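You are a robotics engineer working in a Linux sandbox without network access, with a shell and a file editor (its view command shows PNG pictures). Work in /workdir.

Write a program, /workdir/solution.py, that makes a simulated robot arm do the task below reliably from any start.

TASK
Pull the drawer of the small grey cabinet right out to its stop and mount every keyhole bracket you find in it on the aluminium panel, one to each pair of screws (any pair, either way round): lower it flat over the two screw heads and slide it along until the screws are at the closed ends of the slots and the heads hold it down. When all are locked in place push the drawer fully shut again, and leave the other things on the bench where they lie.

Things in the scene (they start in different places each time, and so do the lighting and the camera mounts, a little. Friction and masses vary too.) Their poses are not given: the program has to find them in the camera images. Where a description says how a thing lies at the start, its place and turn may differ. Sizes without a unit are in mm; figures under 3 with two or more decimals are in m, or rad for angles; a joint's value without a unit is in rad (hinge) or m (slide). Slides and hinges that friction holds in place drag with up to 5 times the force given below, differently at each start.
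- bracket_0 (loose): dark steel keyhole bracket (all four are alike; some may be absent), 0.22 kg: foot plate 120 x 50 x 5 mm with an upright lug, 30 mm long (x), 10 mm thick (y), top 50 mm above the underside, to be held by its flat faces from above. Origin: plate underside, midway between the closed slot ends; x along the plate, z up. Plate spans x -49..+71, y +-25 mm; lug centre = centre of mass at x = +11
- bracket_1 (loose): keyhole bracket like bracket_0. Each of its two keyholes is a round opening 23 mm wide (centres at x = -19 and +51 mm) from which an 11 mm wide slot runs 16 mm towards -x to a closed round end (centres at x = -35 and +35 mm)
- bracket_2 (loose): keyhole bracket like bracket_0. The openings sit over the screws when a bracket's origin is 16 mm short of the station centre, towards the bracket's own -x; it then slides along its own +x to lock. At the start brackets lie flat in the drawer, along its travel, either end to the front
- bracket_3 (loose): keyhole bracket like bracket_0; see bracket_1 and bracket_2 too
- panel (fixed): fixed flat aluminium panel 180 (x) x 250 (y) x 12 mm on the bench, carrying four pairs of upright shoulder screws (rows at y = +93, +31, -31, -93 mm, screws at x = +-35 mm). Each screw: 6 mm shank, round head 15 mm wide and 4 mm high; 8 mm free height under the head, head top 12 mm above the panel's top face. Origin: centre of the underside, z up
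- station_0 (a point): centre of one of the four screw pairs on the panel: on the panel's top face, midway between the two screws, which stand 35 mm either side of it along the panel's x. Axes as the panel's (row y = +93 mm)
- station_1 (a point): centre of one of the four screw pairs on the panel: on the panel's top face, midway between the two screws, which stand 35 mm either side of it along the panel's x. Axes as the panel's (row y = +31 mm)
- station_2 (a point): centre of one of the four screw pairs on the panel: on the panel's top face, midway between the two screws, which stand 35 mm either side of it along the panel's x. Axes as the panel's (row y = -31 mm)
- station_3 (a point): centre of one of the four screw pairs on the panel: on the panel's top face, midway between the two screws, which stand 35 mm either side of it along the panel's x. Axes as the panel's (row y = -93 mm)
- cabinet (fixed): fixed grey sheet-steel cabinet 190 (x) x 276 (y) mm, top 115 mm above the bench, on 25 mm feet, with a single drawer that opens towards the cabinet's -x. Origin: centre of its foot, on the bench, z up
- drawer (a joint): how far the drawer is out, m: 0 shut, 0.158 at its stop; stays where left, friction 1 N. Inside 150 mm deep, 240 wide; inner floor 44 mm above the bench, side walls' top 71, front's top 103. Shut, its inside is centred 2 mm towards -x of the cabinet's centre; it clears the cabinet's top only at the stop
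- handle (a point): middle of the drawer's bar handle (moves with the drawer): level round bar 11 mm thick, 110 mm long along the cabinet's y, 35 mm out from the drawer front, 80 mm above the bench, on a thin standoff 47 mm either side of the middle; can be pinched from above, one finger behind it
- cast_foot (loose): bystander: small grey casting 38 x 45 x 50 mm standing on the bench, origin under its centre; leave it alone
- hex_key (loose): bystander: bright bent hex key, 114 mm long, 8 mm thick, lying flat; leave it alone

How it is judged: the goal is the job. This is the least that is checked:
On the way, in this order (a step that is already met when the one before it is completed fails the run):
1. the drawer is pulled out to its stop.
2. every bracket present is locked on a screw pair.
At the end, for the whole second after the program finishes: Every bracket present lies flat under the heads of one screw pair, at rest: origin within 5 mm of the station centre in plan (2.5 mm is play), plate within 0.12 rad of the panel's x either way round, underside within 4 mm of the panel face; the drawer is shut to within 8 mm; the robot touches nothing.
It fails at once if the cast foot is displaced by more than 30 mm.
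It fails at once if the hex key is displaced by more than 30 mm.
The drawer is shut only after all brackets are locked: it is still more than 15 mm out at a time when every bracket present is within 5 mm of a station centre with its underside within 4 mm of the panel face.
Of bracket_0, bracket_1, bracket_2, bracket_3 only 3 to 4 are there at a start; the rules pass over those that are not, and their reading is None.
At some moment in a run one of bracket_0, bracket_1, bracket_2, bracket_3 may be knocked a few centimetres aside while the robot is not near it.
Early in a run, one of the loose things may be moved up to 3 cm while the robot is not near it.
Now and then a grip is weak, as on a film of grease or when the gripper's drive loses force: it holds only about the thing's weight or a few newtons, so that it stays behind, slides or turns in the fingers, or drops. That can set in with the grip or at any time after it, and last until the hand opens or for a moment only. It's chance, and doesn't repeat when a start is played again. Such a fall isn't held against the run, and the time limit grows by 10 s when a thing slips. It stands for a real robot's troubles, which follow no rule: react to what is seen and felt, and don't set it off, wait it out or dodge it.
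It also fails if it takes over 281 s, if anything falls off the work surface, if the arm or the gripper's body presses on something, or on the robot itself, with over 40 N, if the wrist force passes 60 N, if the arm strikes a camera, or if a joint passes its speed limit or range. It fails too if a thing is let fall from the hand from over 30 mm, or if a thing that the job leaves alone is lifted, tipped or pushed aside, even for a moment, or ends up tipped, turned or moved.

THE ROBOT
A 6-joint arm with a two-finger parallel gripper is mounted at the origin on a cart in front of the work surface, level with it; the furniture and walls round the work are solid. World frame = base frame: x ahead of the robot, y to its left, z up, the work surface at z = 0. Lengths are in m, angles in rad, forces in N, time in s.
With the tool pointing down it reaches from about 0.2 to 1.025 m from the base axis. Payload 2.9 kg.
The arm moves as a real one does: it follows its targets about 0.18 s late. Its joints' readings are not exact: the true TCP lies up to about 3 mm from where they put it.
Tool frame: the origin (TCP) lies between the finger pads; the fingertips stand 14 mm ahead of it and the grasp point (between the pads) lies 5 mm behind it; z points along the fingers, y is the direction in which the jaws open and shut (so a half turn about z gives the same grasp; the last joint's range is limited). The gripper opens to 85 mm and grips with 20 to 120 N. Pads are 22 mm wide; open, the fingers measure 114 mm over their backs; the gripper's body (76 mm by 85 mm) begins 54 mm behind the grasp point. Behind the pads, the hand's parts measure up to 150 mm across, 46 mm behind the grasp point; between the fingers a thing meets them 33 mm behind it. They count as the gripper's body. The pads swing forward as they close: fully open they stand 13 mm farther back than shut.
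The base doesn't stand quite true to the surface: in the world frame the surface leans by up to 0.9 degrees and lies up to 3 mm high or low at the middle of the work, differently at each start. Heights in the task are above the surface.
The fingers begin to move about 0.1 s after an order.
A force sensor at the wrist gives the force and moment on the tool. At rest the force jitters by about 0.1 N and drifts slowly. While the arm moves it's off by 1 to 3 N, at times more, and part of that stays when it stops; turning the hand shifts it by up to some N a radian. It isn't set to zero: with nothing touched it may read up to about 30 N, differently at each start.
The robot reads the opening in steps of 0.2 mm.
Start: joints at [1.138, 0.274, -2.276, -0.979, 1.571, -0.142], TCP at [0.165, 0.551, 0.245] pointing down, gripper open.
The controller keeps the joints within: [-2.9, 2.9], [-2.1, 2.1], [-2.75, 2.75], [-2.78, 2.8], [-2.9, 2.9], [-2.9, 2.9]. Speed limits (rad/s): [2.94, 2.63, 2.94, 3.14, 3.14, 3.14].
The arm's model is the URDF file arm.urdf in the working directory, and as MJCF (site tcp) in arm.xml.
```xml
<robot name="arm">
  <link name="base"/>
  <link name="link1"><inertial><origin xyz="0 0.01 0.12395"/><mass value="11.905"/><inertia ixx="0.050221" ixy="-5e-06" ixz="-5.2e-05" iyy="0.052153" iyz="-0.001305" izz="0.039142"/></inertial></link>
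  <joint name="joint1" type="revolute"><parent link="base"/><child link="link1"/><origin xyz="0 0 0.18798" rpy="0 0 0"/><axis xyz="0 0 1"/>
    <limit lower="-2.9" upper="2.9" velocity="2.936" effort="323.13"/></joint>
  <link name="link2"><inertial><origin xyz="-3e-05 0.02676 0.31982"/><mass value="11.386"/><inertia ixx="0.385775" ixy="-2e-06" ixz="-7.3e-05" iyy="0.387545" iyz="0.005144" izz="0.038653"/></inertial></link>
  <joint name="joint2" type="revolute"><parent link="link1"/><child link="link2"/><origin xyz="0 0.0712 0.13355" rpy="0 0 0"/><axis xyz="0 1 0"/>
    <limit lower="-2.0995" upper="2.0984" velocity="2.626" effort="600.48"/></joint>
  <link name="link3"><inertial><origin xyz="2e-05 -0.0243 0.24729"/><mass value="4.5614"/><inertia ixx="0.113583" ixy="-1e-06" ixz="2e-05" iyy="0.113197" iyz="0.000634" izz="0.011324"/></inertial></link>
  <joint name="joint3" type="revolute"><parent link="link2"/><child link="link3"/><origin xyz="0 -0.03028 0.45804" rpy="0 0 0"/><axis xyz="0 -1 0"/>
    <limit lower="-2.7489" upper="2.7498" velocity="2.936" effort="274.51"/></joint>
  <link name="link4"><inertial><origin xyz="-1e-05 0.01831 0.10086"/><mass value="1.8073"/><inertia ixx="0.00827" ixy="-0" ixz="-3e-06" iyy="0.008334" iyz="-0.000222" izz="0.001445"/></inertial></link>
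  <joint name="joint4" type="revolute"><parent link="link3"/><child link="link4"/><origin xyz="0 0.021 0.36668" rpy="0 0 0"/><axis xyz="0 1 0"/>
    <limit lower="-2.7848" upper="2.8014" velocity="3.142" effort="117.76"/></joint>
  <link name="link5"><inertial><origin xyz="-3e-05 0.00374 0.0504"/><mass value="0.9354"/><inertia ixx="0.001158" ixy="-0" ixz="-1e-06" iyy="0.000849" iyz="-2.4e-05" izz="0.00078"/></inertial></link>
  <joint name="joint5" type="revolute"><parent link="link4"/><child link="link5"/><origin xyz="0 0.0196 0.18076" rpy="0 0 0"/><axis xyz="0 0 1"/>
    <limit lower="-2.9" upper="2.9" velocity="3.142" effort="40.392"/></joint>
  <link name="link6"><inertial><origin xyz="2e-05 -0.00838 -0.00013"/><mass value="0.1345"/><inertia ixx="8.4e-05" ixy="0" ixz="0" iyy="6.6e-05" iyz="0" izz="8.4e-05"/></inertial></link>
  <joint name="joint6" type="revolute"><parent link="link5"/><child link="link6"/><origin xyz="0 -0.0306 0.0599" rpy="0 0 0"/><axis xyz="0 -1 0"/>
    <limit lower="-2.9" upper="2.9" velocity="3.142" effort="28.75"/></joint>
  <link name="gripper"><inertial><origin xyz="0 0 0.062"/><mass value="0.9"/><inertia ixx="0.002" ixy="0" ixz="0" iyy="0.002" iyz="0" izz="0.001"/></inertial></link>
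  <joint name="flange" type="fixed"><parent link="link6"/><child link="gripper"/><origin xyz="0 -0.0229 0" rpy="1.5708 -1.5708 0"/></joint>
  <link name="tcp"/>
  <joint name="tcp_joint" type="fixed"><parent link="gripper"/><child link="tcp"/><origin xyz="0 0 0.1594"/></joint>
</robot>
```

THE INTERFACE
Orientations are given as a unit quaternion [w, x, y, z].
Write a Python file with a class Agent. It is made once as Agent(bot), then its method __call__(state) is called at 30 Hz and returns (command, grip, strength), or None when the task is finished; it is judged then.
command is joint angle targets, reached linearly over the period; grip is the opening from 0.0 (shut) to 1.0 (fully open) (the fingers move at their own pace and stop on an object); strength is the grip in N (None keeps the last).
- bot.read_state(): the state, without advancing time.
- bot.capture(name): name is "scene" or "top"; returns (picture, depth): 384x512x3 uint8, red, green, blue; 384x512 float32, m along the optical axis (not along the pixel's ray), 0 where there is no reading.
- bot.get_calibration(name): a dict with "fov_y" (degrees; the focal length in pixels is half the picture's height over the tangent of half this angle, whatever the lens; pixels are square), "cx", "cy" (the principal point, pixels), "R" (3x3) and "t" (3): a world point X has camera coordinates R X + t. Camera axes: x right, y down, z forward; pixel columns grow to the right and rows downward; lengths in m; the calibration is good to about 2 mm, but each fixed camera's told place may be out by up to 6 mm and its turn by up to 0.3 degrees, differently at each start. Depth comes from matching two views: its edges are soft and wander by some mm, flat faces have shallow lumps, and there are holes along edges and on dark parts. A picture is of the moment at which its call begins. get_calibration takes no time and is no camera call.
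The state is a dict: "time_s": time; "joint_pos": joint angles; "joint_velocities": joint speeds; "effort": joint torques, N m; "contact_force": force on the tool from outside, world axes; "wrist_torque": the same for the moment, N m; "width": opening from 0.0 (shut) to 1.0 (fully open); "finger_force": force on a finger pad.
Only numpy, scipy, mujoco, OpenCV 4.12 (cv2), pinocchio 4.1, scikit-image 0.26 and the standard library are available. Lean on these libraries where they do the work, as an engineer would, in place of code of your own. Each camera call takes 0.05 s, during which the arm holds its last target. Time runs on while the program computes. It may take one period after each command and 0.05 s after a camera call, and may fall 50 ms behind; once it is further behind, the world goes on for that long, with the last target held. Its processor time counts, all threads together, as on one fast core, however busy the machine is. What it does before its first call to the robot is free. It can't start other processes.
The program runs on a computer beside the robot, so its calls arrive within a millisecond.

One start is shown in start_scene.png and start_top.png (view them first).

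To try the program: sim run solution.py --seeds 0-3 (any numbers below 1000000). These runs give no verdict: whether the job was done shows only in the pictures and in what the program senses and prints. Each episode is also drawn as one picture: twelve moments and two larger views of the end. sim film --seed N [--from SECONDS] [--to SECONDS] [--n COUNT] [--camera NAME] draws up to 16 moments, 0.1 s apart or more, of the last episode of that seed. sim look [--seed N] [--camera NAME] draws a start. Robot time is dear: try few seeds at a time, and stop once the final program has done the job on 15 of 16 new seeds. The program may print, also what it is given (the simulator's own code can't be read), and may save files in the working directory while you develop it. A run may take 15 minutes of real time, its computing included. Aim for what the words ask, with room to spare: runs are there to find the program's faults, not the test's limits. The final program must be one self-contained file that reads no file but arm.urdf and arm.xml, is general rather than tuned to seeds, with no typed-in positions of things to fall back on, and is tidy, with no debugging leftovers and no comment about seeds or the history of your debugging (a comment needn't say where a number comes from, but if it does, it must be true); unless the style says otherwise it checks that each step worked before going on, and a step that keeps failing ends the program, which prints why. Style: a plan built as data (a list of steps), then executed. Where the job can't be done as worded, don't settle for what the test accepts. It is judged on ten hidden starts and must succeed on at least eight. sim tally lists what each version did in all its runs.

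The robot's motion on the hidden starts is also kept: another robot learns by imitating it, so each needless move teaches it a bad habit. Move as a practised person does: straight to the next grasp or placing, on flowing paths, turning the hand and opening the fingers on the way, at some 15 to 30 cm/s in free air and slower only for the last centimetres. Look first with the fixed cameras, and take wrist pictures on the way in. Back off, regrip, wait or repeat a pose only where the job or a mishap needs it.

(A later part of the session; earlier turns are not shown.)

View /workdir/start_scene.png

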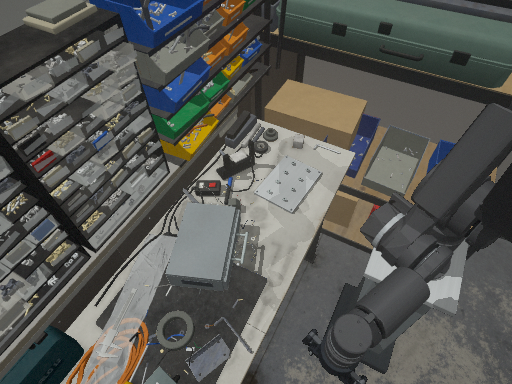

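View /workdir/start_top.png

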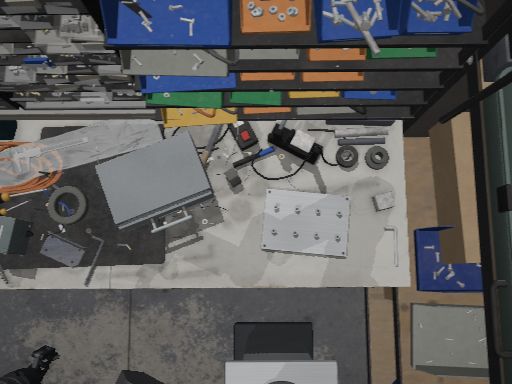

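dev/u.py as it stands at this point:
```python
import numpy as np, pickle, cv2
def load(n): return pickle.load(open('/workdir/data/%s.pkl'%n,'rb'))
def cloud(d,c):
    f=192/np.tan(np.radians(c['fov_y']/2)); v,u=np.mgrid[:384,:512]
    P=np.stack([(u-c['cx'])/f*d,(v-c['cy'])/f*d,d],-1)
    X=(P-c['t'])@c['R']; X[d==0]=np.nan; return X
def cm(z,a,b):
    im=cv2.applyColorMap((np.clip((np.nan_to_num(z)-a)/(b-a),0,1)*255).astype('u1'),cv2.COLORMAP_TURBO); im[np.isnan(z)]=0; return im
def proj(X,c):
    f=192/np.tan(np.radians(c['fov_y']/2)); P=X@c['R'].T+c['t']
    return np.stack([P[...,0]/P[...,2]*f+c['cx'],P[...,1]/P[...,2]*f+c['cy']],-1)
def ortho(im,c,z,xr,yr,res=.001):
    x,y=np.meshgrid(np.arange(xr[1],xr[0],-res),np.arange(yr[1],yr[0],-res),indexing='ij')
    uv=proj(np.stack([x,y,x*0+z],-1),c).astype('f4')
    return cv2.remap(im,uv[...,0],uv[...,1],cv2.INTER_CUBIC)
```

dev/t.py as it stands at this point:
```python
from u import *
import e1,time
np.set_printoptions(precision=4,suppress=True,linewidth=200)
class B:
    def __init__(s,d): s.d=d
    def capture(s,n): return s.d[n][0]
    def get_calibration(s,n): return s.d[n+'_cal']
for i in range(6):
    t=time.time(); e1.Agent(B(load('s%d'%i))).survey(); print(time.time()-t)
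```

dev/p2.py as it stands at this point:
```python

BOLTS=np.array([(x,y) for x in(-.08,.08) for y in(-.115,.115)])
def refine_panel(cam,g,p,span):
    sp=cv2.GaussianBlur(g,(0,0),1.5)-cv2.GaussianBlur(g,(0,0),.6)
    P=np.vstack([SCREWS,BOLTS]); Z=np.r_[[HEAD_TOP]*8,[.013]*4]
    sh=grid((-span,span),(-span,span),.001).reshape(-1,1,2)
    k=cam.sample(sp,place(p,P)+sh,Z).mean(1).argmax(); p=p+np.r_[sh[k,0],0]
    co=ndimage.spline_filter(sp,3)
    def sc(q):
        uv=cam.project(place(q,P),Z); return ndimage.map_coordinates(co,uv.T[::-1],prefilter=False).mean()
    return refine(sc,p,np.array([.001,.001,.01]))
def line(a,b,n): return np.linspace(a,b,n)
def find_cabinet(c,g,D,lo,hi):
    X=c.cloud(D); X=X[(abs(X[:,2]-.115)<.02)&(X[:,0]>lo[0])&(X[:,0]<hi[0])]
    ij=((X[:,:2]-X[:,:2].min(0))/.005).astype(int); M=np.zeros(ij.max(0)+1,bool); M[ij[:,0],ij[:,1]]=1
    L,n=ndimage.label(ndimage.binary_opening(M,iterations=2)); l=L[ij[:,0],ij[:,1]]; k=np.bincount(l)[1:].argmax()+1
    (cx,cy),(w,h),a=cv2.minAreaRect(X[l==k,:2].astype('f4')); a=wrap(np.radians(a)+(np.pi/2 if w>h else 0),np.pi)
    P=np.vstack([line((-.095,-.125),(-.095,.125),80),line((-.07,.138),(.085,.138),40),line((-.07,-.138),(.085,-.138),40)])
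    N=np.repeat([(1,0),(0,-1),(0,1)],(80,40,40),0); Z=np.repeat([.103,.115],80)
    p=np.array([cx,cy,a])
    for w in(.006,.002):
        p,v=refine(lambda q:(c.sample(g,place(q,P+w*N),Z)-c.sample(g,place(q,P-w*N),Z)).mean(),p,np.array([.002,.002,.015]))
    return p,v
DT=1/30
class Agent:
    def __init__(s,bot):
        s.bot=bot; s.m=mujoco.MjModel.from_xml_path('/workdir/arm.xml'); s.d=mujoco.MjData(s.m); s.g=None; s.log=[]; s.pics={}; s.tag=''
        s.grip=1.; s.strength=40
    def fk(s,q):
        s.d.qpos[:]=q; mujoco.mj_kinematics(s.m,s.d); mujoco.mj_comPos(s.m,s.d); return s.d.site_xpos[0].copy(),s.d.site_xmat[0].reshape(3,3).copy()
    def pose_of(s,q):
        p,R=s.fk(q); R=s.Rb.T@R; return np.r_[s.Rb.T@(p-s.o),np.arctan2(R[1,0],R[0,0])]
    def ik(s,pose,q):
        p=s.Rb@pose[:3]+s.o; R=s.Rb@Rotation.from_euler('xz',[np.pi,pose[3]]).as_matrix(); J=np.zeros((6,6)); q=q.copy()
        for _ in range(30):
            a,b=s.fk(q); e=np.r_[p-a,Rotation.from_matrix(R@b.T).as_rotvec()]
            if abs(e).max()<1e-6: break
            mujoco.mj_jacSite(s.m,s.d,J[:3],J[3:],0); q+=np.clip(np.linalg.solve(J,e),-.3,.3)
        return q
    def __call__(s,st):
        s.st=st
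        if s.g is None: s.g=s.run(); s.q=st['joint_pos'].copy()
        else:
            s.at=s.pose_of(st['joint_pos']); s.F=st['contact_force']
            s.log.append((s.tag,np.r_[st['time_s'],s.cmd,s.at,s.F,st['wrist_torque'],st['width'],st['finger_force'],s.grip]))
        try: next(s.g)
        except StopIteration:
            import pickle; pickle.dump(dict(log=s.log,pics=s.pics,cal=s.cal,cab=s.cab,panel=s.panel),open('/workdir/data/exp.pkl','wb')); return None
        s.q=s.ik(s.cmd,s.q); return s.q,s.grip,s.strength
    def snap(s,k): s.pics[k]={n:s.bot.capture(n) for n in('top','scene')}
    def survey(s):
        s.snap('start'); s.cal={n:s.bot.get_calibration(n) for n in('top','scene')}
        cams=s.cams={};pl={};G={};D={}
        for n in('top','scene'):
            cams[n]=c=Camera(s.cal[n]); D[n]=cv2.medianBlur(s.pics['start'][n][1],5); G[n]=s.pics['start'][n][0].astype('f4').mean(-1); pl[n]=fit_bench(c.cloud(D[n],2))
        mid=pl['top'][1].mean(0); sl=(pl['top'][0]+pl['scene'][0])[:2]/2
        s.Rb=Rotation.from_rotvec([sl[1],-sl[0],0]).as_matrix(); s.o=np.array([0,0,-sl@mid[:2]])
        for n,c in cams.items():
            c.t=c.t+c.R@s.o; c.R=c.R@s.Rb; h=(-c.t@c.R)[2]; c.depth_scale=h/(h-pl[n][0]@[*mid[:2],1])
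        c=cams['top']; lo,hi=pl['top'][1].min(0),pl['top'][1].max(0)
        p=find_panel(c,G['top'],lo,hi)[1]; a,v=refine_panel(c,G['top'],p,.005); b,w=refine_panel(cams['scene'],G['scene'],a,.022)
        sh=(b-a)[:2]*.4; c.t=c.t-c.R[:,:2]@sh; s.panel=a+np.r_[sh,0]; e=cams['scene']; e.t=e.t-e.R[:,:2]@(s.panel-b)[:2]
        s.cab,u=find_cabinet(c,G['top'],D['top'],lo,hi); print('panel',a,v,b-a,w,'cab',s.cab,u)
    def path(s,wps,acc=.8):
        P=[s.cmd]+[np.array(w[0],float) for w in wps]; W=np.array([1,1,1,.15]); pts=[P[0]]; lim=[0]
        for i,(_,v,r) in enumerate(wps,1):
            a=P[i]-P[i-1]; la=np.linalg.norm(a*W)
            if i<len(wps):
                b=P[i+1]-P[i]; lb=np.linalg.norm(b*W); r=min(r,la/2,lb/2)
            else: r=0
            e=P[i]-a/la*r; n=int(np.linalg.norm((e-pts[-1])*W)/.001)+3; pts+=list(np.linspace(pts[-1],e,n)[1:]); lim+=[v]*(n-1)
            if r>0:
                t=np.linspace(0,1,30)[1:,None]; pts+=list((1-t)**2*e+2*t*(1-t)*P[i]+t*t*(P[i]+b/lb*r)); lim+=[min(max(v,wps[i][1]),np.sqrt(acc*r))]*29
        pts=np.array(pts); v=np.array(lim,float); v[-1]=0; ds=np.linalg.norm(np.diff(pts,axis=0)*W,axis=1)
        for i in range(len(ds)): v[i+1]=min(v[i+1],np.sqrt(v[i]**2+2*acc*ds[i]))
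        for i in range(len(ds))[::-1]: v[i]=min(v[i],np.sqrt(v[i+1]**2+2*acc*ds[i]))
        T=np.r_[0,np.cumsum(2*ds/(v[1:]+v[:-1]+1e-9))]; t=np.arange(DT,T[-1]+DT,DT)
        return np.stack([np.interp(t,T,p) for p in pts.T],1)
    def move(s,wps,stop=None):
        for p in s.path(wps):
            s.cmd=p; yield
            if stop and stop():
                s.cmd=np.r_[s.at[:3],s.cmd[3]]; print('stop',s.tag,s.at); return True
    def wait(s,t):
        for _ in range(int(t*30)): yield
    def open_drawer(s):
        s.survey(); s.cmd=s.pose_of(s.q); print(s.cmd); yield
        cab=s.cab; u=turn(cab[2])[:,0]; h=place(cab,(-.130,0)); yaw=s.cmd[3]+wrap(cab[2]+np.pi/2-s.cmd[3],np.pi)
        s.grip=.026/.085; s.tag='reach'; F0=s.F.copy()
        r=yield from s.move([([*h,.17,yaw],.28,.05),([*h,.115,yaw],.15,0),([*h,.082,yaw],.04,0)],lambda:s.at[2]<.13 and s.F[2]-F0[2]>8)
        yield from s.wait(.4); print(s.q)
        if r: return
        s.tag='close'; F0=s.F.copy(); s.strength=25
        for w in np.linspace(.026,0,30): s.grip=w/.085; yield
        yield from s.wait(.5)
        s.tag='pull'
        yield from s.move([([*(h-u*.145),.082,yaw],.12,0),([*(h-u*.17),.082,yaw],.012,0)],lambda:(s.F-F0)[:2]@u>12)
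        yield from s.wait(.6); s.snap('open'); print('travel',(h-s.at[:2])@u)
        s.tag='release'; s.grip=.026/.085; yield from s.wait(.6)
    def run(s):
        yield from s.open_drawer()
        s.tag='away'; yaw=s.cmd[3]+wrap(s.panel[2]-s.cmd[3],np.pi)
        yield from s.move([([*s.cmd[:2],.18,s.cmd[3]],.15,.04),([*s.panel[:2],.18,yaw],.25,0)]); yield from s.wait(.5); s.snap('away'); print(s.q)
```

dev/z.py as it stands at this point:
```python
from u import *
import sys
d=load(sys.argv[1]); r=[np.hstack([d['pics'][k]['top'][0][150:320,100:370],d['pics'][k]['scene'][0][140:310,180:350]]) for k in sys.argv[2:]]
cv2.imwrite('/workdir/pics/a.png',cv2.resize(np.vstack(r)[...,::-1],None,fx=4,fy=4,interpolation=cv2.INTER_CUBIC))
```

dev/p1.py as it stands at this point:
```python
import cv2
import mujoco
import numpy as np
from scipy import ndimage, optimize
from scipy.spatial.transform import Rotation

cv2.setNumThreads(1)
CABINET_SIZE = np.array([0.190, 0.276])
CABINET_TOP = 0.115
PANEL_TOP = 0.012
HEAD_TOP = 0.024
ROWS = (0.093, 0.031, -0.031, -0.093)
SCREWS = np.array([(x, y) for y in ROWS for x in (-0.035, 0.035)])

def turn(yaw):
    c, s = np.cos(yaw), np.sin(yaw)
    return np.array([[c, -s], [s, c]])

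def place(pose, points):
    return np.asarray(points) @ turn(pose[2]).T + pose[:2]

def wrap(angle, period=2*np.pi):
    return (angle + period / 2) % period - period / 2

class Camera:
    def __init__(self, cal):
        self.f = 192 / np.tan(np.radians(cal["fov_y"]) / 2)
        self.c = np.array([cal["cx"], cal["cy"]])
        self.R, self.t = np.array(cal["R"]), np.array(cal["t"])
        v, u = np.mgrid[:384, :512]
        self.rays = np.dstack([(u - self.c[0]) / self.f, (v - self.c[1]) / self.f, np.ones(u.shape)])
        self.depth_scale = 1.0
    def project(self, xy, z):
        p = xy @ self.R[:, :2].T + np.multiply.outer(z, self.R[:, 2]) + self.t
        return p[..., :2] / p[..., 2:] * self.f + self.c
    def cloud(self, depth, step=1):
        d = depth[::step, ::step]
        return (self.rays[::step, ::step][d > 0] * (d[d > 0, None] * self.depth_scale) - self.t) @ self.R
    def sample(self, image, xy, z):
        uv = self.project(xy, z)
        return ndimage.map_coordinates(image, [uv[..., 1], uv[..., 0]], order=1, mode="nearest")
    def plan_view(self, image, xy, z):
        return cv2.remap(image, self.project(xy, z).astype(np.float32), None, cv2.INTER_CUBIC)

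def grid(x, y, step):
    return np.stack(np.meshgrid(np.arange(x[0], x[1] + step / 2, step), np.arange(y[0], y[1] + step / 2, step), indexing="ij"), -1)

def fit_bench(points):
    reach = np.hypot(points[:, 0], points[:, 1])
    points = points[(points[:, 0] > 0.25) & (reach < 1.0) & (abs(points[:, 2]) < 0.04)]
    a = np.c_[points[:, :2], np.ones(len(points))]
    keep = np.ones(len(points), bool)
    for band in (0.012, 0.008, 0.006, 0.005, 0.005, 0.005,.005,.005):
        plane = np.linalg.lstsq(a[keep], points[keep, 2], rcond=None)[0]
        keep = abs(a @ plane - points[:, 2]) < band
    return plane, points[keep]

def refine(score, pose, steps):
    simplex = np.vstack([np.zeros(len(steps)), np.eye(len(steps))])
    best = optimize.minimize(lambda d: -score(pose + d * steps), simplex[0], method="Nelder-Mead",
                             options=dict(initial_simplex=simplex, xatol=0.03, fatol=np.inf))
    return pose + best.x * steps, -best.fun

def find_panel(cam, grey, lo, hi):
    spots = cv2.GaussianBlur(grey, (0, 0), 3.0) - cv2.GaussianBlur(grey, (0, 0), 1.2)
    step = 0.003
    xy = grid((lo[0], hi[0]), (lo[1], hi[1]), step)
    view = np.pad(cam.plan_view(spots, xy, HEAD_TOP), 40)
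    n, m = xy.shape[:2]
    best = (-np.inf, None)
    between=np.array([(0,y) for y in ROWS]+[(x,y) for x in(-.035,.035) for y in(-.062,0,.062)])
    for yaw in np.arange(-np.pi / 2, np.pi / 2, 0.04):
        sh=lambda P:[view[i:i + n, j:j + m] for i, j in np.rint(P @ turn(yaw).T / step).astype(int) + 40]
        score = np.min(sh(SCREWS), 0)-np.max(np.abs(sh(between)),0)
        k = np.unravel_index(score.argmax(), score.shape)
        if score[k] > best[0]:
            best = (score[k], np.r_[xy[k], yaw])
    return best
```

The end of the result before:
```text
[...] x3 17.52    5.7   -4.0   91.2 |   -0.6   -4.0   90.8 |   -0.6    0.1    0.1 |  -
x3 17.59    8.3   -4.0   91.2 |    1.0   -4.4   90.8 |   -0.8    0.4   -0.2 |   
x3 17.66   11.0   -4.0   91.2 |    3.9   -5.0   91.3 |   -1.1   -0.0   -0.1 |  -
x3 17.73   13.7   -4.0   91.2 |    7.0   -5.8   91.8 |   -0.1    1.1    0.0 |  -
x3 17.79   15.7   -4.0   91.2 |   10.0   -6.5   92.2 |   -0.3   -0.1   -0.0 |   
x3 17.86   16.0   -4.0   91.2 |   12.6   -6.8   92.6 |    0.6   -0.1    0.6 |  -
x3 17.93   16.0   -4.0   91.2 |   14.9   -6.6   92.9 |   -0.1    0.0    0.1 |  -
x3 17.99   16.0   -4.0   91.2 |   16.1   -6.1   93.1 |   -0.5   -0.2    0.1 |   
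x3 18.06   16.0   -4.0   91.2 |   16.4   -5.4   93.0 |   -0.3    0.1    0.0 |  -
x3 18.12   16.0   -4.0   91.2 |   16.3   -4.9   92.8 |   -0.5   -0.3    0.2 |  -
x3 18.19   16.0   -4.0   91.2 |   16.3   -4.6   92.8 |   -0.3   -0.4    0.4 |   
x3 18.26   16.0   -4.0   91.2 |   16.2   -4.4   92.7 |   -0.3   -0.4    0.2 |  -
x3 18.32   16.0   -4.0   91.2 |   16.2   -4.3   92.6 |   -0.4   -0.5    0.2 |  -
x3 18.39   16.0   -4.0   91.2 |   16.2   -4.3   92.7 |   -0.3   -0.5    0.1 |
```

```bash
cd /workdir; cat >> dev/u.py <<'E'
def plot(t,rows,fn,W=1800,H=170,tags=None):
    im=np.full((H*len(rows),W,3),255,'u1'); X=((t-t[0])/(t[-1]-t[0])*(W-60)+55)
    for i,(name,ys) in enumerate(rows):
        ys=np.atleast_2d(ys); lo,hi=ys.min(),ys.max()+1e-9; Y=lambda y:i*H+H-8-(y-lo)/(hi-lo)*(H-20)
        for s in range(int(t[0])+1,int(t[-1])+1):
            x=int(np.interp(s,t,X)); cv2.line(im,(x,i*H),(x,i*H+H),(230,230,230))
            if i==0 and (t[-1]-t[0]<40 or s%5==0): cv2.putText(im,str(s),(x,H-2),0,.4,(0,0,0))
        if lo<0<hi: cv2.line(im,(55,int(Y(0))),(W,int(Y(0))),(180,180,180))
        for y,c in zip(ys,[(0,0,220),(0,150,0),(220,0,0),(0,0,0)]): cv2.polylines(im,[np.c_[X,Y(y)].astype('i4')],False,c,1,cv2.LINE_AA)
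        cv2.line(im,(0,i*H),(W,i*H),(0,0,0))
        for s,y in((name,H//2),('%.1f'%hi,14),('%.1f'%lo,H-6)): cv2.putText(im,s,(0,i*H+y),0,.45,(0,0,0))
    if tags:
        n=0
        for k in range(len(t)):
            if k==0 or tags[k]!=tags[k-1]: cv2.putText(im,tags[k],(int(X[k]),12+n%4*12),0,.4,(0,0,0)); cv2.line(im,(int(X[k]),0),(int(X[k]),len(im)),(150,200,255)); n+=1
    cv2.imwrite(fn,im)
E
cat > dev/id.py <<'E'
from u import *
import mujoco
L=np.array([r for t,r in load('id')['log']]); t=L[:,0]; qc,q,ef,qd=L[:,18:24],L[:,24:30],L[:,30:36],L[:,36:42]
m=mujoco.MjModel.from_xml_path('/workdir/arm.xml'); d=mujoco.MjData(m); g=[]
for x in q: d.qpos[:]=x; mujoco.mj_forward(m,d); g.append(d.qfrc_bias.copy())
ef=ef-g; rows=[]
for j in range(6):
    lag=min(np.arange(.05,.3,.002),key=lambda l:np.std(np.interp(t-l,t,qc[:,j])-q[:,j])); print(j,lag)
    r=np.interp(t-lag,t,qc[:,j])
    if j<4: rows+=[('e%d'%(j+1),[np.clip((r-q[:,j])*1e3,-8,8),np.clip(np.gradient(r,t)*60,-4,4)]),('tau',ef[:,j])]
plot(t,rows,'/workdir/pics/a.png')
E
python3 dev/id.py
```

View /workdir/pics/a.png

```text
0 0.1720000000000001
1 0.19600000000000012
2 0.1840000000000001
3 0.1740000000000001
4 0.2980000000000002
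5 0.20600000000000013
```

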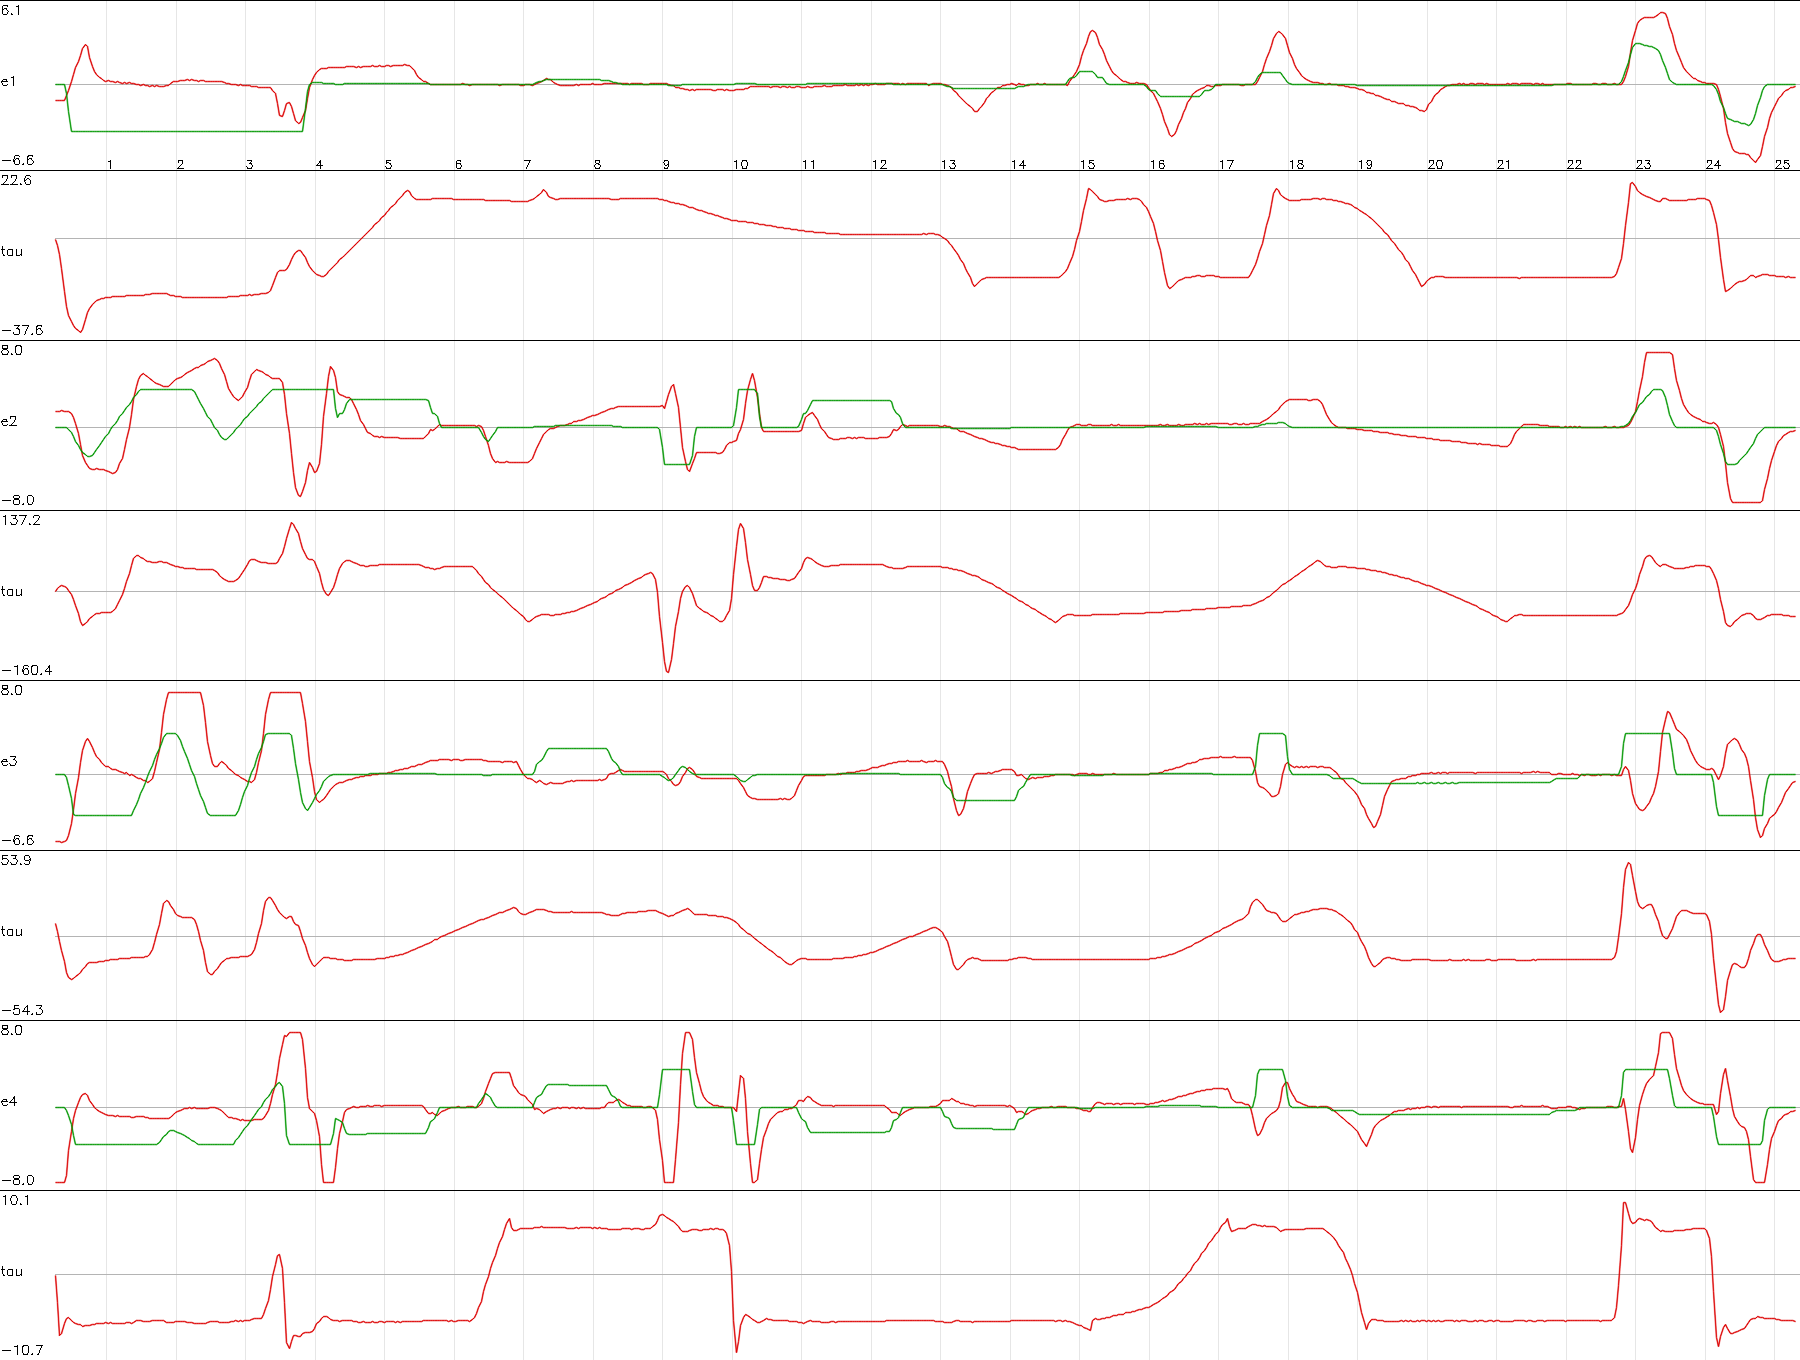

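```bash
cd /workdir; cat >> dev/id.py <<'E'
from scipy.integrate import cumulative_trapezoid as ct
M=np.zeros((6,6)); 
for j in range(6):
    v=np.zeros(6); v[j]=1; r=np.zeros(6); mujoco.mj_mulM(m,d,r,v); M[j]=r
print(np.diag(M))
par=[]
for j in range(4):
    best=None
    for dl in np.arange(0,.12,.005):
        e=np.interp(t-dl,t,qc[:,j])-q[:,j]; A=np.c_[e,-qd[:,j],ct(e,t,initial=0),-q[:,j]]; A=(A[4:]-A[:-4])[20:]; y=(ef[4:,j]-ef[:-4,j])[20:]
        p=np.linalg.lstsq(A,y,rcond=None)[0]; r=np.std(A@p-y)
        if best is None or r<best[0]: best=(r,dl,p,np.std(y))
    print(j,best); par.append(best[1:3])
fr=np.array([15.5,46,17,6.4]); P=np.array([p[1] for p in par]); dl=np.mean([p[0] for p in par])
def fk(x): d.qpos[:]=x; mujoco.mj_kinematics(m,d); return d.site_xpos[0].copy()
def sim(K,T=.175):
    x=qc[0,:4].copy(); v=np.zeros(4); I=np.zeros(4); mod=qc[0].copy(); C=[x.copy()]*6; out=[]; h=1/30/16
    for k in range(len(t)):
        err=mod[:4]-x; out.append(fk(np.r_[x,mod[4:]])-fk(mod))
        C.append(qc[k,:4]+np.clip(K*err,-.008,.008)); mod+=((qc[k]+qc[max(k-1,0)])/2-mod)*(1-np.exp(-1/30/T))
        for i in range(16):
            s=len(C)-2+i/16-dl*30; a=int(s); c=C[a]+(C[a+1]-C[a])*(s-a); e=c-x
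            I+=(P[:,2]*e-P[:,3]*v)*h; tau=P[:,0]*e-P[:,1]*v+I; mm=np.diag(M)[:4]
            f=fr*np.where(v==0,1.2,1); v=v+tau/mm*h; v=np.sign(v)*np.maximum(abs(v)-f/mm*h,0); x=x+v*h
    return np.array(out).T*1e3
plot(t,[('K%g'%K,np.clip(sim(K),-3,3)) for K in(0,.7,1.2,2)],'/workdir/pics/a.png',H=220)
E
python3 dev/id.py
```

View /workdir/pics/a.png

```text
0 0.1720000000000001
1 0.19600000000000012
2 0.1840000000000001
3 0.1740000000000001
4 0.2980000000000002
5 0.20600000000000013
[14.48865339 37.05325078 12.24438136  1.20207421  0.34708767  0.195066  ]
0 (np.float64(1.7272034095235966), np.float64(0.045), array([ 2848.76646678,   415.15922247, 11036.43735812,  1401.95655063]), np.float64(4.331446722410615))
1 (np.float64(7.387306116296676), np.float64(0.06), array([ 5515.56998695,   596.05223319, 14105.49372239,  1826.64133967]), np.float64(24.46718210880139))
2 (np.float64(2.6956581507466733), np.float64(0.065), array([2586.87549969,  242.86289704, 7198.95575226,  846.27620669]), np.float64(8.62367054903222))
3 (np.float64(0.7085340835837183), np.float64(0.035), array([ 260.44393592,   55.48160641, 7184.65642403, 1014.23836984]), np.float64(2.140325637937515))
```

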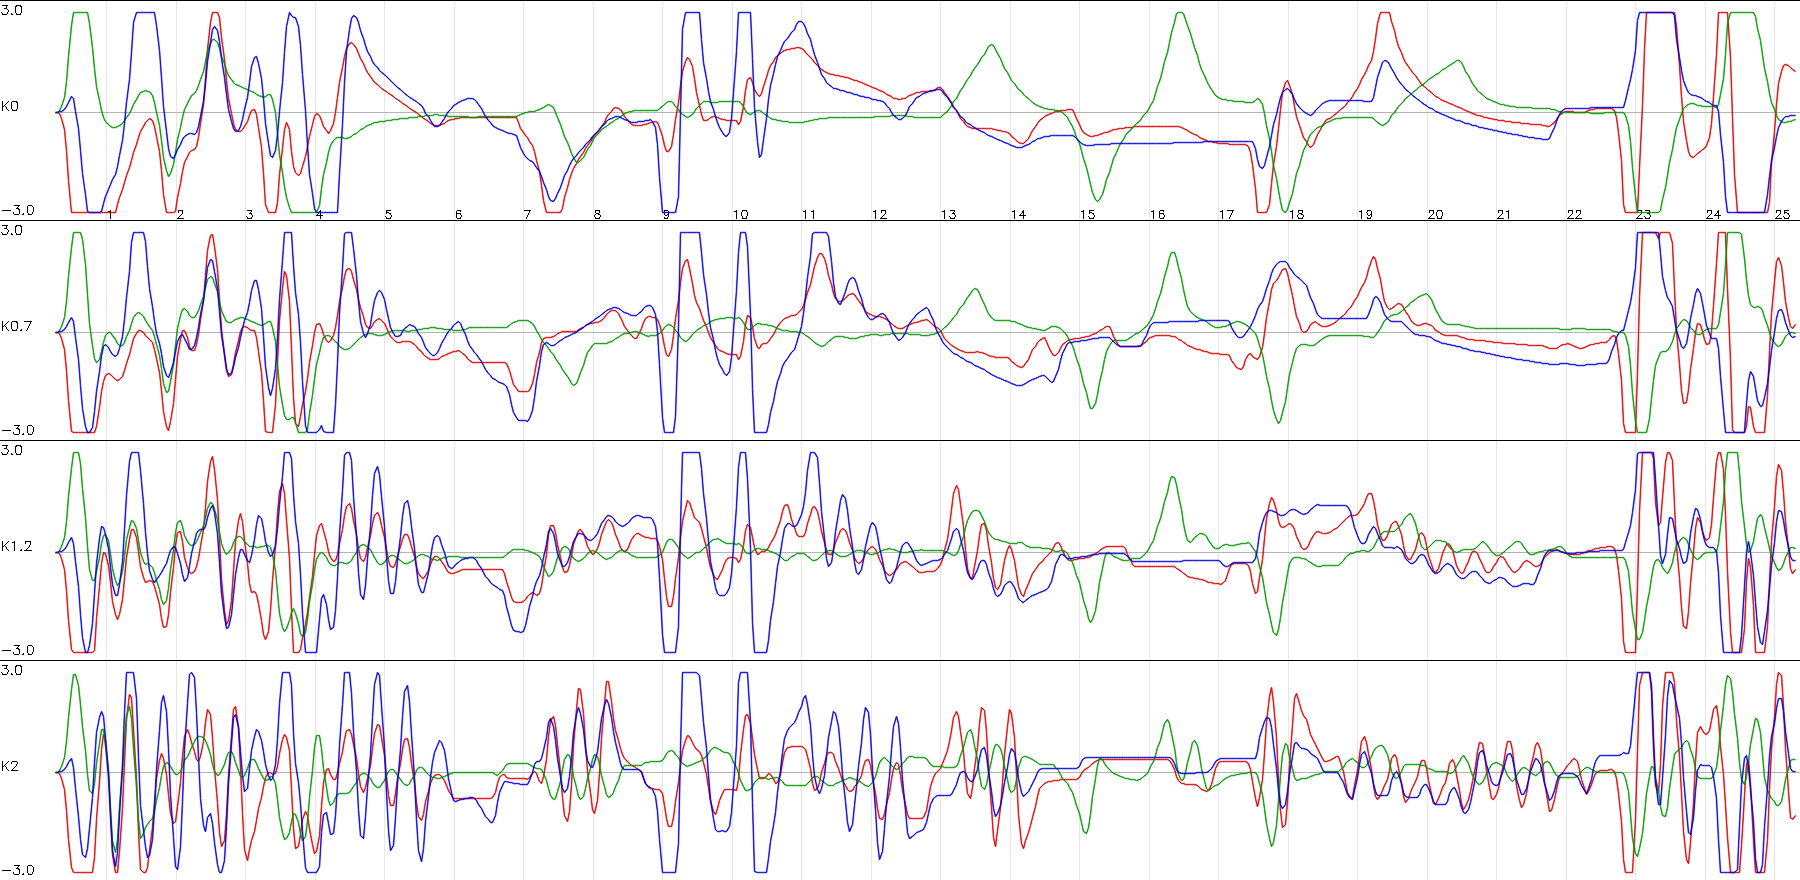

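```bash
cd /workdir; mkdir -p src; cat > src/a.py <<'E'
"""Open the drawer, lock its keyhole brackets on the panel's screws, shut the drawer.

The job is a list of Steps that Agent executes in turn. A step that finds it has not
worked raises Mishap; the hand then stands clear, the cameras take stock and the rest of
the list is built anew.

Everything is in the bench frame: the base frame, leaned so that the bench is z = 0.
A pose is [x, y, z, yaw, lean about x, lean about y].
"""
import os
from collections import Counter, deque, namedtuple

import cv2
import mujoco
import numpy as np
from scipy import ndimage, optimize
from scipy.spatial.transform import Rotation
from skimage.feature import peak_local_max

cv2.setNumThreads(1)

# Cabinet and drawer, in the cabinet's frame with the drawer shut.
CABINET_SIZE = np.array([0.190, 0.276])
CABINET_TOP = 0.115
FRONT_X, FRONT_TOP = -0.095, 0.103
HANDLE = np.array([FRONT_X - 0.035, 0.0, 0.080])
BAR = 0.011
TRAVEL = 0.158
DRAWER_MIDDLE = np.array([-0.002, 0.0, 0.044])
DRAWER_HALF = np.array([0.075, 0.120])
WALL_TOP = 0.071

# Panel, in its own frame. Its dark marks are the screws' sockets and four corner bolts.
PANEL_TOP, HEAD_HEIGHT = 0.012, 0.012
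ROWS = (0.093, 0.031, -0.031, -0.093)
SCREWS = np.array([(x, y, PANEL_TOP + HEAD_HEIGHT) for y in ROWS for x in (-0.035, 0.035)])
BOLTS = np.array([(x, y, PANEL_TOP + 0.001) for y in (-0.115, 0.115) for x in (-0.08, 0.08)])

# Bracket, in a frame on its underside below the middle of the lug.
PLATE_HALF = np.array([0.060, 0.025])
PLATE = 0.005
OPENINGS_X, OPENING_RADIUS = (-0.030, 0.040), 0.0115
SLOT, SLOT_RADIUS, PLAY = 0.016, 0.0055, 0.0025
LUG, LUG_TOP = 0.010, 0.050
LUG_LOCKED = 0.011                  # from the station centre to the lug of a locked bracket

# Gripper.
FULL_OPENING = 0.085
FINGERTIP, FINGER, PAD = 0.014, 0.0145, 0.022
STRENGTH = 25.0

# Speeds, acceleration and forces.
FAST, NEAR, SLOW, TOUCH = 0.28, 0.15, 0.045, 0.014
ACCELERATION = 0.7
BUMP_FORCE = 22.0
COMPLIANCE = 0.00008                # m/N by which the hand gives way during contact work

MAX_TRIES = 5
X, Y, Z = np.eye(3)


class Mishap(Exception):
    """A step did not do what it should."""


# ---------------------------------------------------------------- geometry

def make_pose(position, yaw):
    return np.r_[position, yaw, 0.0, 0.0]


def axes(pose):
    c, s = np.cos(pose[3]), np.sin(pose[3])
    lean = cv2.Rodrigues(np.array([pose[4], pose[5], 0.0]))[0]
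    return lean @ np.array([[c, -s, 0.0], [s, c, 0.0], [0.0, 0.0, 1.0]])


def place(pose, points):
    """Bench coordinates of points given in the frame `pose`."""
    return np.asarray(points) @ axes(pose).T + pose[:3]


def local(pose, points):
    """Coordinates in the frame `pose` of bench points (or of another pose's origin)."""
    return (np.asarray(points)[..., :3] - pose[:3]) @ axes(pose)


def along(pose, step):
    """The pose moved by `step` along its own axes."""
    return np.r_[place(pose, step), pose[3:]]


def moved(pose, step):
    """The pose moved by `step` along the bench's axes."""
    return np.r_[pose[:3] + step, pose[3:]]


def at_height(pose, z):
    return np.r_[pose[:2], z, pose[3:]]


def turned(pose, angle):
    return np.r_[pose[:3], pose[3] + angle, pose[4:]]


def wrap(angle, period=np.pi):
    return (angle + period / 2) % period - period / 2


def facing(pose, yaw):
    """The pose or its half turn, whichever is nearer to `yaw`."""
    return np.r_[pose[:3], yaw + wrap(pose[3] - yaw), pose[4:]]


def apart(a, b):
    return np.linalg.norm(a[:2] - b[:2])


def grid(low, high, z, step):
    x, y = np.meshgrid(*(np.arange(low[i], high[i] + step / 2, step) for i in (0, 1)), indexing="ij")
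    return np.dstack([x, y, np.full(x.shape, z)])


def climb(score, pose, steps):
    """The nearby pose with the best score, varying the coordinates whose step is not zero."""
    basis = np.diag(steps)[np.flatnonzero(steps)]
    simplex = np.vstack([np.zeros(len(basis)), np.eye(len(basis))])
    best = optimize.minimize(lambda d: -score(pose + d @ basis), simplex[0], method="Nelder-Mead",
                             options={"initial_simplex": simplex, "xatol": 0.05, "fatol": np.inf})
    return pose + best.x @ basis


# ---------------------------------------------------------------- vision

CELL = 0.003                        # grid of the plan views, about one pixel of the top camera
IN_PLAN = np.array([0.002, 0.002, 0.0, 0.02, 0.0, 0.0])
IN_SPACE = np.array([0.002, 0.002, 0.003, 0.03, 0.1, 0.1])


class Camera:
    """A fixed camera and its latest picture."""

    def __init__(self, bot, name):
        self.bot, self.name = bot, name
        told = bot.get_calibration(name)
        self.focal = 192 / np.tan(np.radians(told["fov_y"]) / 2)
        self.centre = np.array([told["cx"], told["cy"]])
        self.R, self.t = np.array(told["R"]), np.array(told["t"])
        self.depth_scale = 1.0
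        self.shade = self.depth = None

    @property
    def position(self):
        return -self.t @ self.R

    def shift(self, step):
        self.t = self.t - self.R @ step

    def shoot(self):
        """Keeps log brightness, in which contrast is the same in light and in shadow."""
        picture, self.depth = self.bot.capture(self.name)
        self.shade = cv2.log(cv2.cvtColor(picture, cv2.COLOR_RGB2GRAY).astype(np.float32) + 10)

    def project(self, points):
        p = points @ self.R.T + self.t
        return p[..., :2] / p[..., 2:] * self.focal + self.centre

    def sample(self, image, points, method=cv2.INTER_LINEAR):
        pixels = self.project(points).astype(np.float32).reshape(-1, points.shape[-2], 2)
        values = cv2.remap(image, pixels, None, method, borderMode=cv2.BORDER_REPLICATE)
        return values.reshape(points.shape[:-1])

    def contrast(self, pose, edges):
        """How much brighter the light side of each edge is; edges = [light points, dark points]."""
        light, dark = self.sample(self.shade, place(pose, edges))
        return light - dark

    def dark_spots(self, size):
        return (cv2.GaussianBlur(self.shade, (0, 0), 2.5 * size)
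                - cv2.GaussianBlur(self.shade, (0, 0), size))

    def cloud(self, stride=1):
        depth = cv2.medianBlur(self.depth, 5)[::stride, ::stride] * self.depth_scale
        rows, columns = np.nonzero(depth)
        rays = np.c_[(np.c_[columns, rows] * stride - self.centre) / self.focal, np.ones(len(rows))]
        return (rays * depth[rows, columns, None] - self.t) @ self.R


def fit_bench(camera):
    """The bench's plane z = a x + b y + c, and the points seen on it."""
    points = camera.cloud(stride=2)
    points = points[(points[:, 0] > 0.25) & (np.hypot(*points.T[:2]) < 1.0) & (abs(points[:, 2]) < 0.04)]
    terms = np.c_[points[:, :2], np.ones(len(points))]
    keep = np.ones(len(points), bool)
    for band in (0.012, 0.008, 0.006, 0.005, 0.005, 0.005, 0.005, 0.005):
        plane = np.linalg.lstsq(terms[keep], points[keep, 2], rcond=None)[0]
        keep = abs(terms @ plane - points[:, 2]) < band
    return plane, points[keep]


def search_panel(camera, low, high):
    """Rough pose of the panel: eight dark spots with plain metal between them."""
    cells = grid(low, high, SCREWS[0, 2], CELL)
    rows, columns = cells.shape[:2]
    margin = 40
    view = np.pad(camera.sample(camera.dark_spots(1.2), cells), margin)
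    between = np.vstack([SCREWS[:-2] + SCREWS[2:], SCREWS[::2] + SCREWS[1::2]]) / 2

    def shifted(points, yaw):
        steps = np.rint(place(make_pose(0 * Z, yaw), points)[:, :2] / CELL).astype(int) + margin
        return np.array([view[i:i + rows, j:j + columns] for i, j in steps])

    yaws = np.arange(-np.pi / 2, np.pi / 2, 0.04)
    scores = np.array([shifted(SCREWS, yaw).min(0) - abs(shifted(between, yaw)).max(0) for yaw in yaws])
    k, i, j = np.unravel_index(scores.argmax(), scores.shape)
    return make_pose([*cells[i, j, :2], 0.0], yaws[k])


def fit_panel(camera, guess, span):
    """Exact pose of the panel, within `span` of the guess."""
    spots, marks = camera.dark_spots(0.6), np.vstack([SCREWS, BOLTS])
    shifts = grid((-span, -span), (span, span), 0.0, 0.001).reshape(-1, 1, 3)
    guess = moved(guess, shifts[camera.sample(spots, place(guess, marks) + shifts).mean(1).argmax(), 0])

    def darkness(pose):
        return camera.sample(spots, place(pose, marks), cv2.INTER_CUBIC)

    panel = climb(lambda pose: darkness(pose).mean(), guess, IN_PLAN / 2)
    if np.median(darkness(panel)) < 0.05:
        raise Mishap(f"the {camera.name} camera does not show the panel's screws")
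    return panel


def find_cabinet(camera, low, high):
    """The cabinet's top is found by its height and size, then fitted to its edges in the picture."""
    points = camera.cloud()
    points = points[(abs(points[:, 2] - CABINET_TOP) < 0.02)
                    & ((points[:, :2] > low[:2]) & (points[:, :2] < high[:2])).all(1), :2]
    cells = tuple(((points - low[:2]) / 0.005).astype(int).T)
    filled = np.zeros(((high - low)[:2] / 0.005).astype(int) + 1, bool)
    filled[cells] = True
    labels = ndimage.label(ndimage.binary_opening(filled, iterations=3))[0][cells]
    boxes = [cv2.minAreaRect(points[labels == k].astype(np.float32)) for k in np.unique(labels) if k]
    boxes = [box for box in boxes if abs(np.sort(box[1]) - CABINET_SIZE).max() < 0.04]
    if not boxes:
        raise Mishap("the cabinet is not to be seen")
    centre, size, angle = boxes[0]
    rough = make_pose([*centre, 0.0], np.radians(angle) + (size[0] > size[1]) * np.pi / 2)
    rough = facing(rough, np.arctan2(centre[1], centre[0]))

    side = CABINET_SIZE[1] / 2
    rim = np.vstack([np.linspace((FRONT_X, -0.125, FRONT_TOP), (FRONT_X, 0.125, FRONT_TOP), 80),
                     np.linspace((-0.07, side, CABINET_TOP), (0.085, side, CABINET_TOP), 40),
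                     np.linspace((-0.07, -side, CABINET_TOP), (0.085, -side, CABINET_TOP), 40)])
    inward = np.repeat([X, -Y, Y], (80, 40, 40), axis=0)

    def score(pose, widths=(0.002, 0.005)):
        return sum(camera.contrast(pose, [rim + w * inward, rim - w * inward]).mean() for w in widths)

    starts = [turned(along(rough, step), turn) for turn in (-0.04, 0.0, 0.04)
              for step in grid((-0.018, -0.008), (0.012, 0.008), 0.0, 0.004).reshape(-1, 3)]
    return climb(lambda pose: score(pose, (0.0015,)), climb(score, max(starts, key=score), IN_PLAN), IN_PLAN / 2)


def bracket_edges(width):
    """Pairs of points, `width` off and on the plate, along its keyholes and its outline."""
    edges = []
    for x in OPENINGS_X:
        for centre, radius, angles in ((x, OPENING_RADIUS, np.linspace(-2.4, 2.4, 22)),
                                       (x - SLOT, SLOT_RADIUS, np.linspace(0.5, 1.5, 9) * np.pi)):
            spokes = np.c_[np.cos(angles), np.sin(angles), 0 * angles]
            edges += [(centre * X + radius * spoke, -spoke) for spoke in spokes]
    for sign in (-1, 1):
        edges += [(sign * PLATE_HALF[0] * X + y * Y, sign * X) for y in np.linspace(-0.02, 0.02, 8)]
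        edges += [(sign * PLATE_HALF[1] * Y + x * X, sign * Y) for x in np.linspace(-0.055, 0.055, 14)]
    points, outward = np.array(edges).transpose(1, 0, 2)
    return np.array([points + width * outward, points - width * outward]) + PLATE / 2 * Z


def bracket_kernel(yaw):
    """Filter that answers to a bracket of this yaw in a plan view."""
    kernel = np.zeros((49, 49), np.float32)
    for points, sign in zip(place(make_pose(0 * Z, yaw), bracket_edges(0.004)), (1, -1)):
        np.add.at(kernel, tuple(np.rint(points[:, :2] / CELL).astype(int).T + 24), sign / len(points))
    return kernel


EDGES = bracket_edges(0.0022)
YAWS = np.radians(np.arange(0, 360, 10))
KERNELS = [bracket_kernel(yaw) for yaw in YAWS]


def bracket_score(camera, pose):
    return camera.contrast(pose, EDGES).clip(-0.2, 0.7).mean()


def shows_bracket(camera, pose):
    return (camera.contrast(pose, EDGES) > 0.1).mean() > 0.6


def fit_flat_bracket(camera, guess):
    return climb(lambda pose: bracket_score(camera, pose), guess, IN_PLAN)


def search_brackets(camera, frame, half_size):
    """Brackets lying flat on the plane of `frame`, within `half_size` of its origin."""
    margin = 24
    cells = grid(-half_size - margin * CELL, half_size + margin * CELL, 0.0, CELL)
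    view = camera.sample(camera.shade, place(frame, cells + PLATE / 2 * Z))
    answers = np.array([cv2.matchTemplate(view, kernel, cv2.TM_CCORR) for kernel in KERNELS])
    found = []
    for i, j in peak_local_max(answers.max(0), min_distance=4, threshold_abs=0.15, exclude_border=False):
        guess = turned(along(frame, cells[i + margin, j + margin]), YAWS[answers[:, i, j].argmax()])
        if (camera.contrast(guess, EDGES) > 0.08).mean() < 0.5 or any(apart(guess, b) < 0.035 for b in found):
            continue
        pose = fit_flat_bracket(camera, guess)
        reverse = fit_flat_bracket(camera, turned(along(pose, 0.007 * X), np.pi))
        pose = max(pose, reverse, key=lambda p: bracket_score(camera, p))
        if shows_bracket(camera, pose):
            found.append(pose)
    return found


class Scene:
    """What the two cameras know: the bench's lean, the cabinet, the panel and the brackets."""

    def __init__(self, bot):
        self.top, self.side = cameras = Camera(bot, "top"), Camera(bot, "scene")
        for camera in cameras:
            camera.shoot()
        planes, (bench, _) = zip(*map(fit_bench, cameras))
        middle, slope = bench.mean(0)[:2], np.mean(planes, axis=0)[:2]
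        self.low, self.high = bench.min(0), bench.max(0)
        self.lean = Rotation.from_rotvec([slope[1], -slope[0], 0.0]).as_matrix()
        self.origin = -(slope @ middle) * Z
        for camera, plane in zip(cameras, planes):
            camera.shift(-self.origin)
            camera.R = camera.R @ self.lean
            camera.depth_scale = 1 / (1 - plane @ [*middle, 1.0] / camera.position[2])

        # Each camera's told place is some mm out: both are moved to agree on the panel.
        panel = fit_panel(self.top, search_panel(self.top, self.low, self.high), 0.005)
        quarrel = (fit_panel(self.side, panel, 0.028) - panel)[:3]
        self.top.shift(0.4 * quarrel)
        self.side.shift(-0.6 * quarrel)
        self.panel = moved(panel, 0.4 * quarrel)
        self.cabinet = find_cabinet(self.top, self.low, self.high)
        self.drawer = along(self.cabinet, DRAWER_MIDDLE - TRAVEL * X)
        self.stations = sorted((along(self.panel, (0.0, y, PANEL_TOP)) for y in ROWS),
                               key=lambda station: apart(station, self.drawer))

    def brackets_in_drawer(self):
        """The one nearest the panel comes first, so that none is carried over another."""
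        found = search_brackets(self.top, self.drawer, DRAWER_HALF - 0.02)
        return sorted(found, key=lambda bracket: apart(bracket, self.panel))
E
cat > dev/t.py <<'E'
from u import *
import sys,time; sys.path.insert(0,'/workdir/src')
from a import *
np.set_printoptions(precision=4,suppress=True,linewidth=200)
class B:
    def __init__(s,p,c): s.p=p; s.c=c
    def capture(s,n): return s.p[n]
    def get_calibration(s,n): return s.c[n]
for i in range(6):
    d=load('s%d'%i); t=time.time(); s=Scene(B({n:d[n][0] for n in('top','scene')},{n:d[n+'_cal'] for n in('top','scene')})); print(time.time()-t,s.panel,s.cabinet)
d=load('e3'); b=B(d['pics']['start'],d['cal']); s=Scene(b)
for k in('open','away'):
    b.p=d['pics'][k]; s.top.shoot(); s.side.shoot(); t=time.time(); L=s.brackets_in_drawer(); print(time.time()-t)
    for p in L:
        r=fit_flat_bracket(s.top, turned(along(p, 0.007 * X), np.pi))
        q=climb(lambda p:bracket_score(s.top,p)+bracket_score(s.side,p),p,IN_SPACE)
        print(local(s.drawer,p),p[3]-s.drawer[3],bracket_score(s.top,p),bracket_score(s.top,r),(s.top.contrast(p,EDGES)>.1).mean(),fit_flat_bracket(s.side,p)-p,q-p)
    t=time.time(); print(search_brackets(s.top,make_pose([*(s.low+s.high)[:2]/2,.03],0),(s.high-s.low)[:2]/2),time.time()-t)
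E
python3 dev/t.py
```

```text
0.19224238395690918 [ 0.5226 -0.0618  0.      0.1199  0.      0.    ] [0.6645 0.3599 0.     0.2653 0.     0.    ]
0.12370061874389648 [ 0.5528 -0.0413  0.     -0.0038  0.      0.    ] [0.6589 0.4021 0.     0.3886 0.     0.    ]
0.1084749698638916 [ 0.5872 -0.0839  0.     -0.2159  0.      0.    ] [0.6523 0.3644 0.     0.2176 0.     0.    ]
0.11897802352905273 [ 0.545  -0.0586  0.     -0.1537  0.      0.    ] [0.6441 0.351  0.     0.3188 0.     0.    ]
0.13932228088378906 [ 0.5422 -0.0272  0.     -0.1495  0.      0.    ] [0.6757 0.3681 0.     0.211  0.     0.    ]
0.12673330307006836 [ 0.5771 -0.1023  0.     -0.2256  0.      0.    ] [0.6754 0.3859 0.     0.2533 0.     0.    ]
0.0402224063873291
[-0.0035 -0.0837  0.    ] 3.1262989828399097 0.5159075 0.27704048 1.0 [-0.0006  0.0012  0.      0.0127  0.      0.    ] [-0.0001  0.0002 -0.002   0.0018  0.0034  0.0209]
[-0.0002 -0.0282  0.    ] -0.019372699271941574 0.5088861 0.26932335 0.9622641509433962 [-0.0006  0.0016  0.      0.0108  0.      0.    ] [ 0.0001  0.0003 -0.003   0.0038  0.026   0.022 ]
[0.002  0.0288 0.    ] 3.174268892230495 0.5202985 0.30166838 0.9528301886792453 [-0.001   0.0013  0.      0.0043  0.      0.    ] [-0.0002  0.0006 -0.0021  0.0056  0.018   0.0096]
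[0.0051 0.0846 0.    ] -0.00044616390161666963 0.52585226 0.28246117 1.0 [-0.0002  0.0012  0.      0.0108  0.      0.    ] [ 0.0002  0.0006 -0.0017  0.0066  0.0168  0.0166]
[array([0.4708, 0.3861, 0.03  , 0.3195, 0.    , 0.    ]), array([0.5014, 0.2761, 0.03  , 0.2986, 0.    , 0.    ]), array([0.5156, 0.2217, 0.03  , 3.4428, 0.    , 0.    ]), array([0.4854, 0.3318, 0.03  , 3.4954, 0.    , 0.    ])] 0.21364855766296387
0.029029369354248047
[-0.0036 -0.0837  0.    ] 3.1250062194242005 0.5131383 0.2735485 1.0 [-0.0006  0.0011  0.      0.0144  0.      0.    ] [ 0.0001  0.0002 -0.0019  0.0015 -0.0119  0.0176]
[-0.0002 -0.0281  0.    ] -0.019410868973167572 0.5237792 0.2672027 0.9905660377358491 [-0.0004  0.0015  0.      0.0088  0.      0.    ] [ 0.0001  0.0003 -0.0025  0.0018  0.008   0.0258]
[0.0019 0.0289 0.    ] 3.1747234810850244 0.5437681 0.29600564 0.9905660377358491 [-0.0009  0.0013  0.      0.0045  0.      0.    ] [-0.0002  0.0006 -0.0024  0.0064  0.0396  0.0247]
[0.0051 0.0846 0.    ] -0.00039517259447907627 0.52259487 0.27794898 1.0 [-0.0001  0.0011  0.      0.0055  0.      0.    ] [ 0.0002  0.0005 -0.0017  0.0043  0.019   0.0176]
[array([0.4709, 0.3862, 0.03  , 0.3203, 0.    , 0.    ]), array([0.5014, 0.2761, 0.03  , 0.2972, 0.    , 0.    ]), array([0.4853, 0.3317, 0.03  , 3.4917, 0.    , 0.    ]), array([0.5156, 0.2217, 0.03  , 3.4421, 0.    , 0.    ]), array([0.42  , 0.307 , 0.03  , 3.5192, 0.    , 0.    ])] 0.19289612770080566
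```

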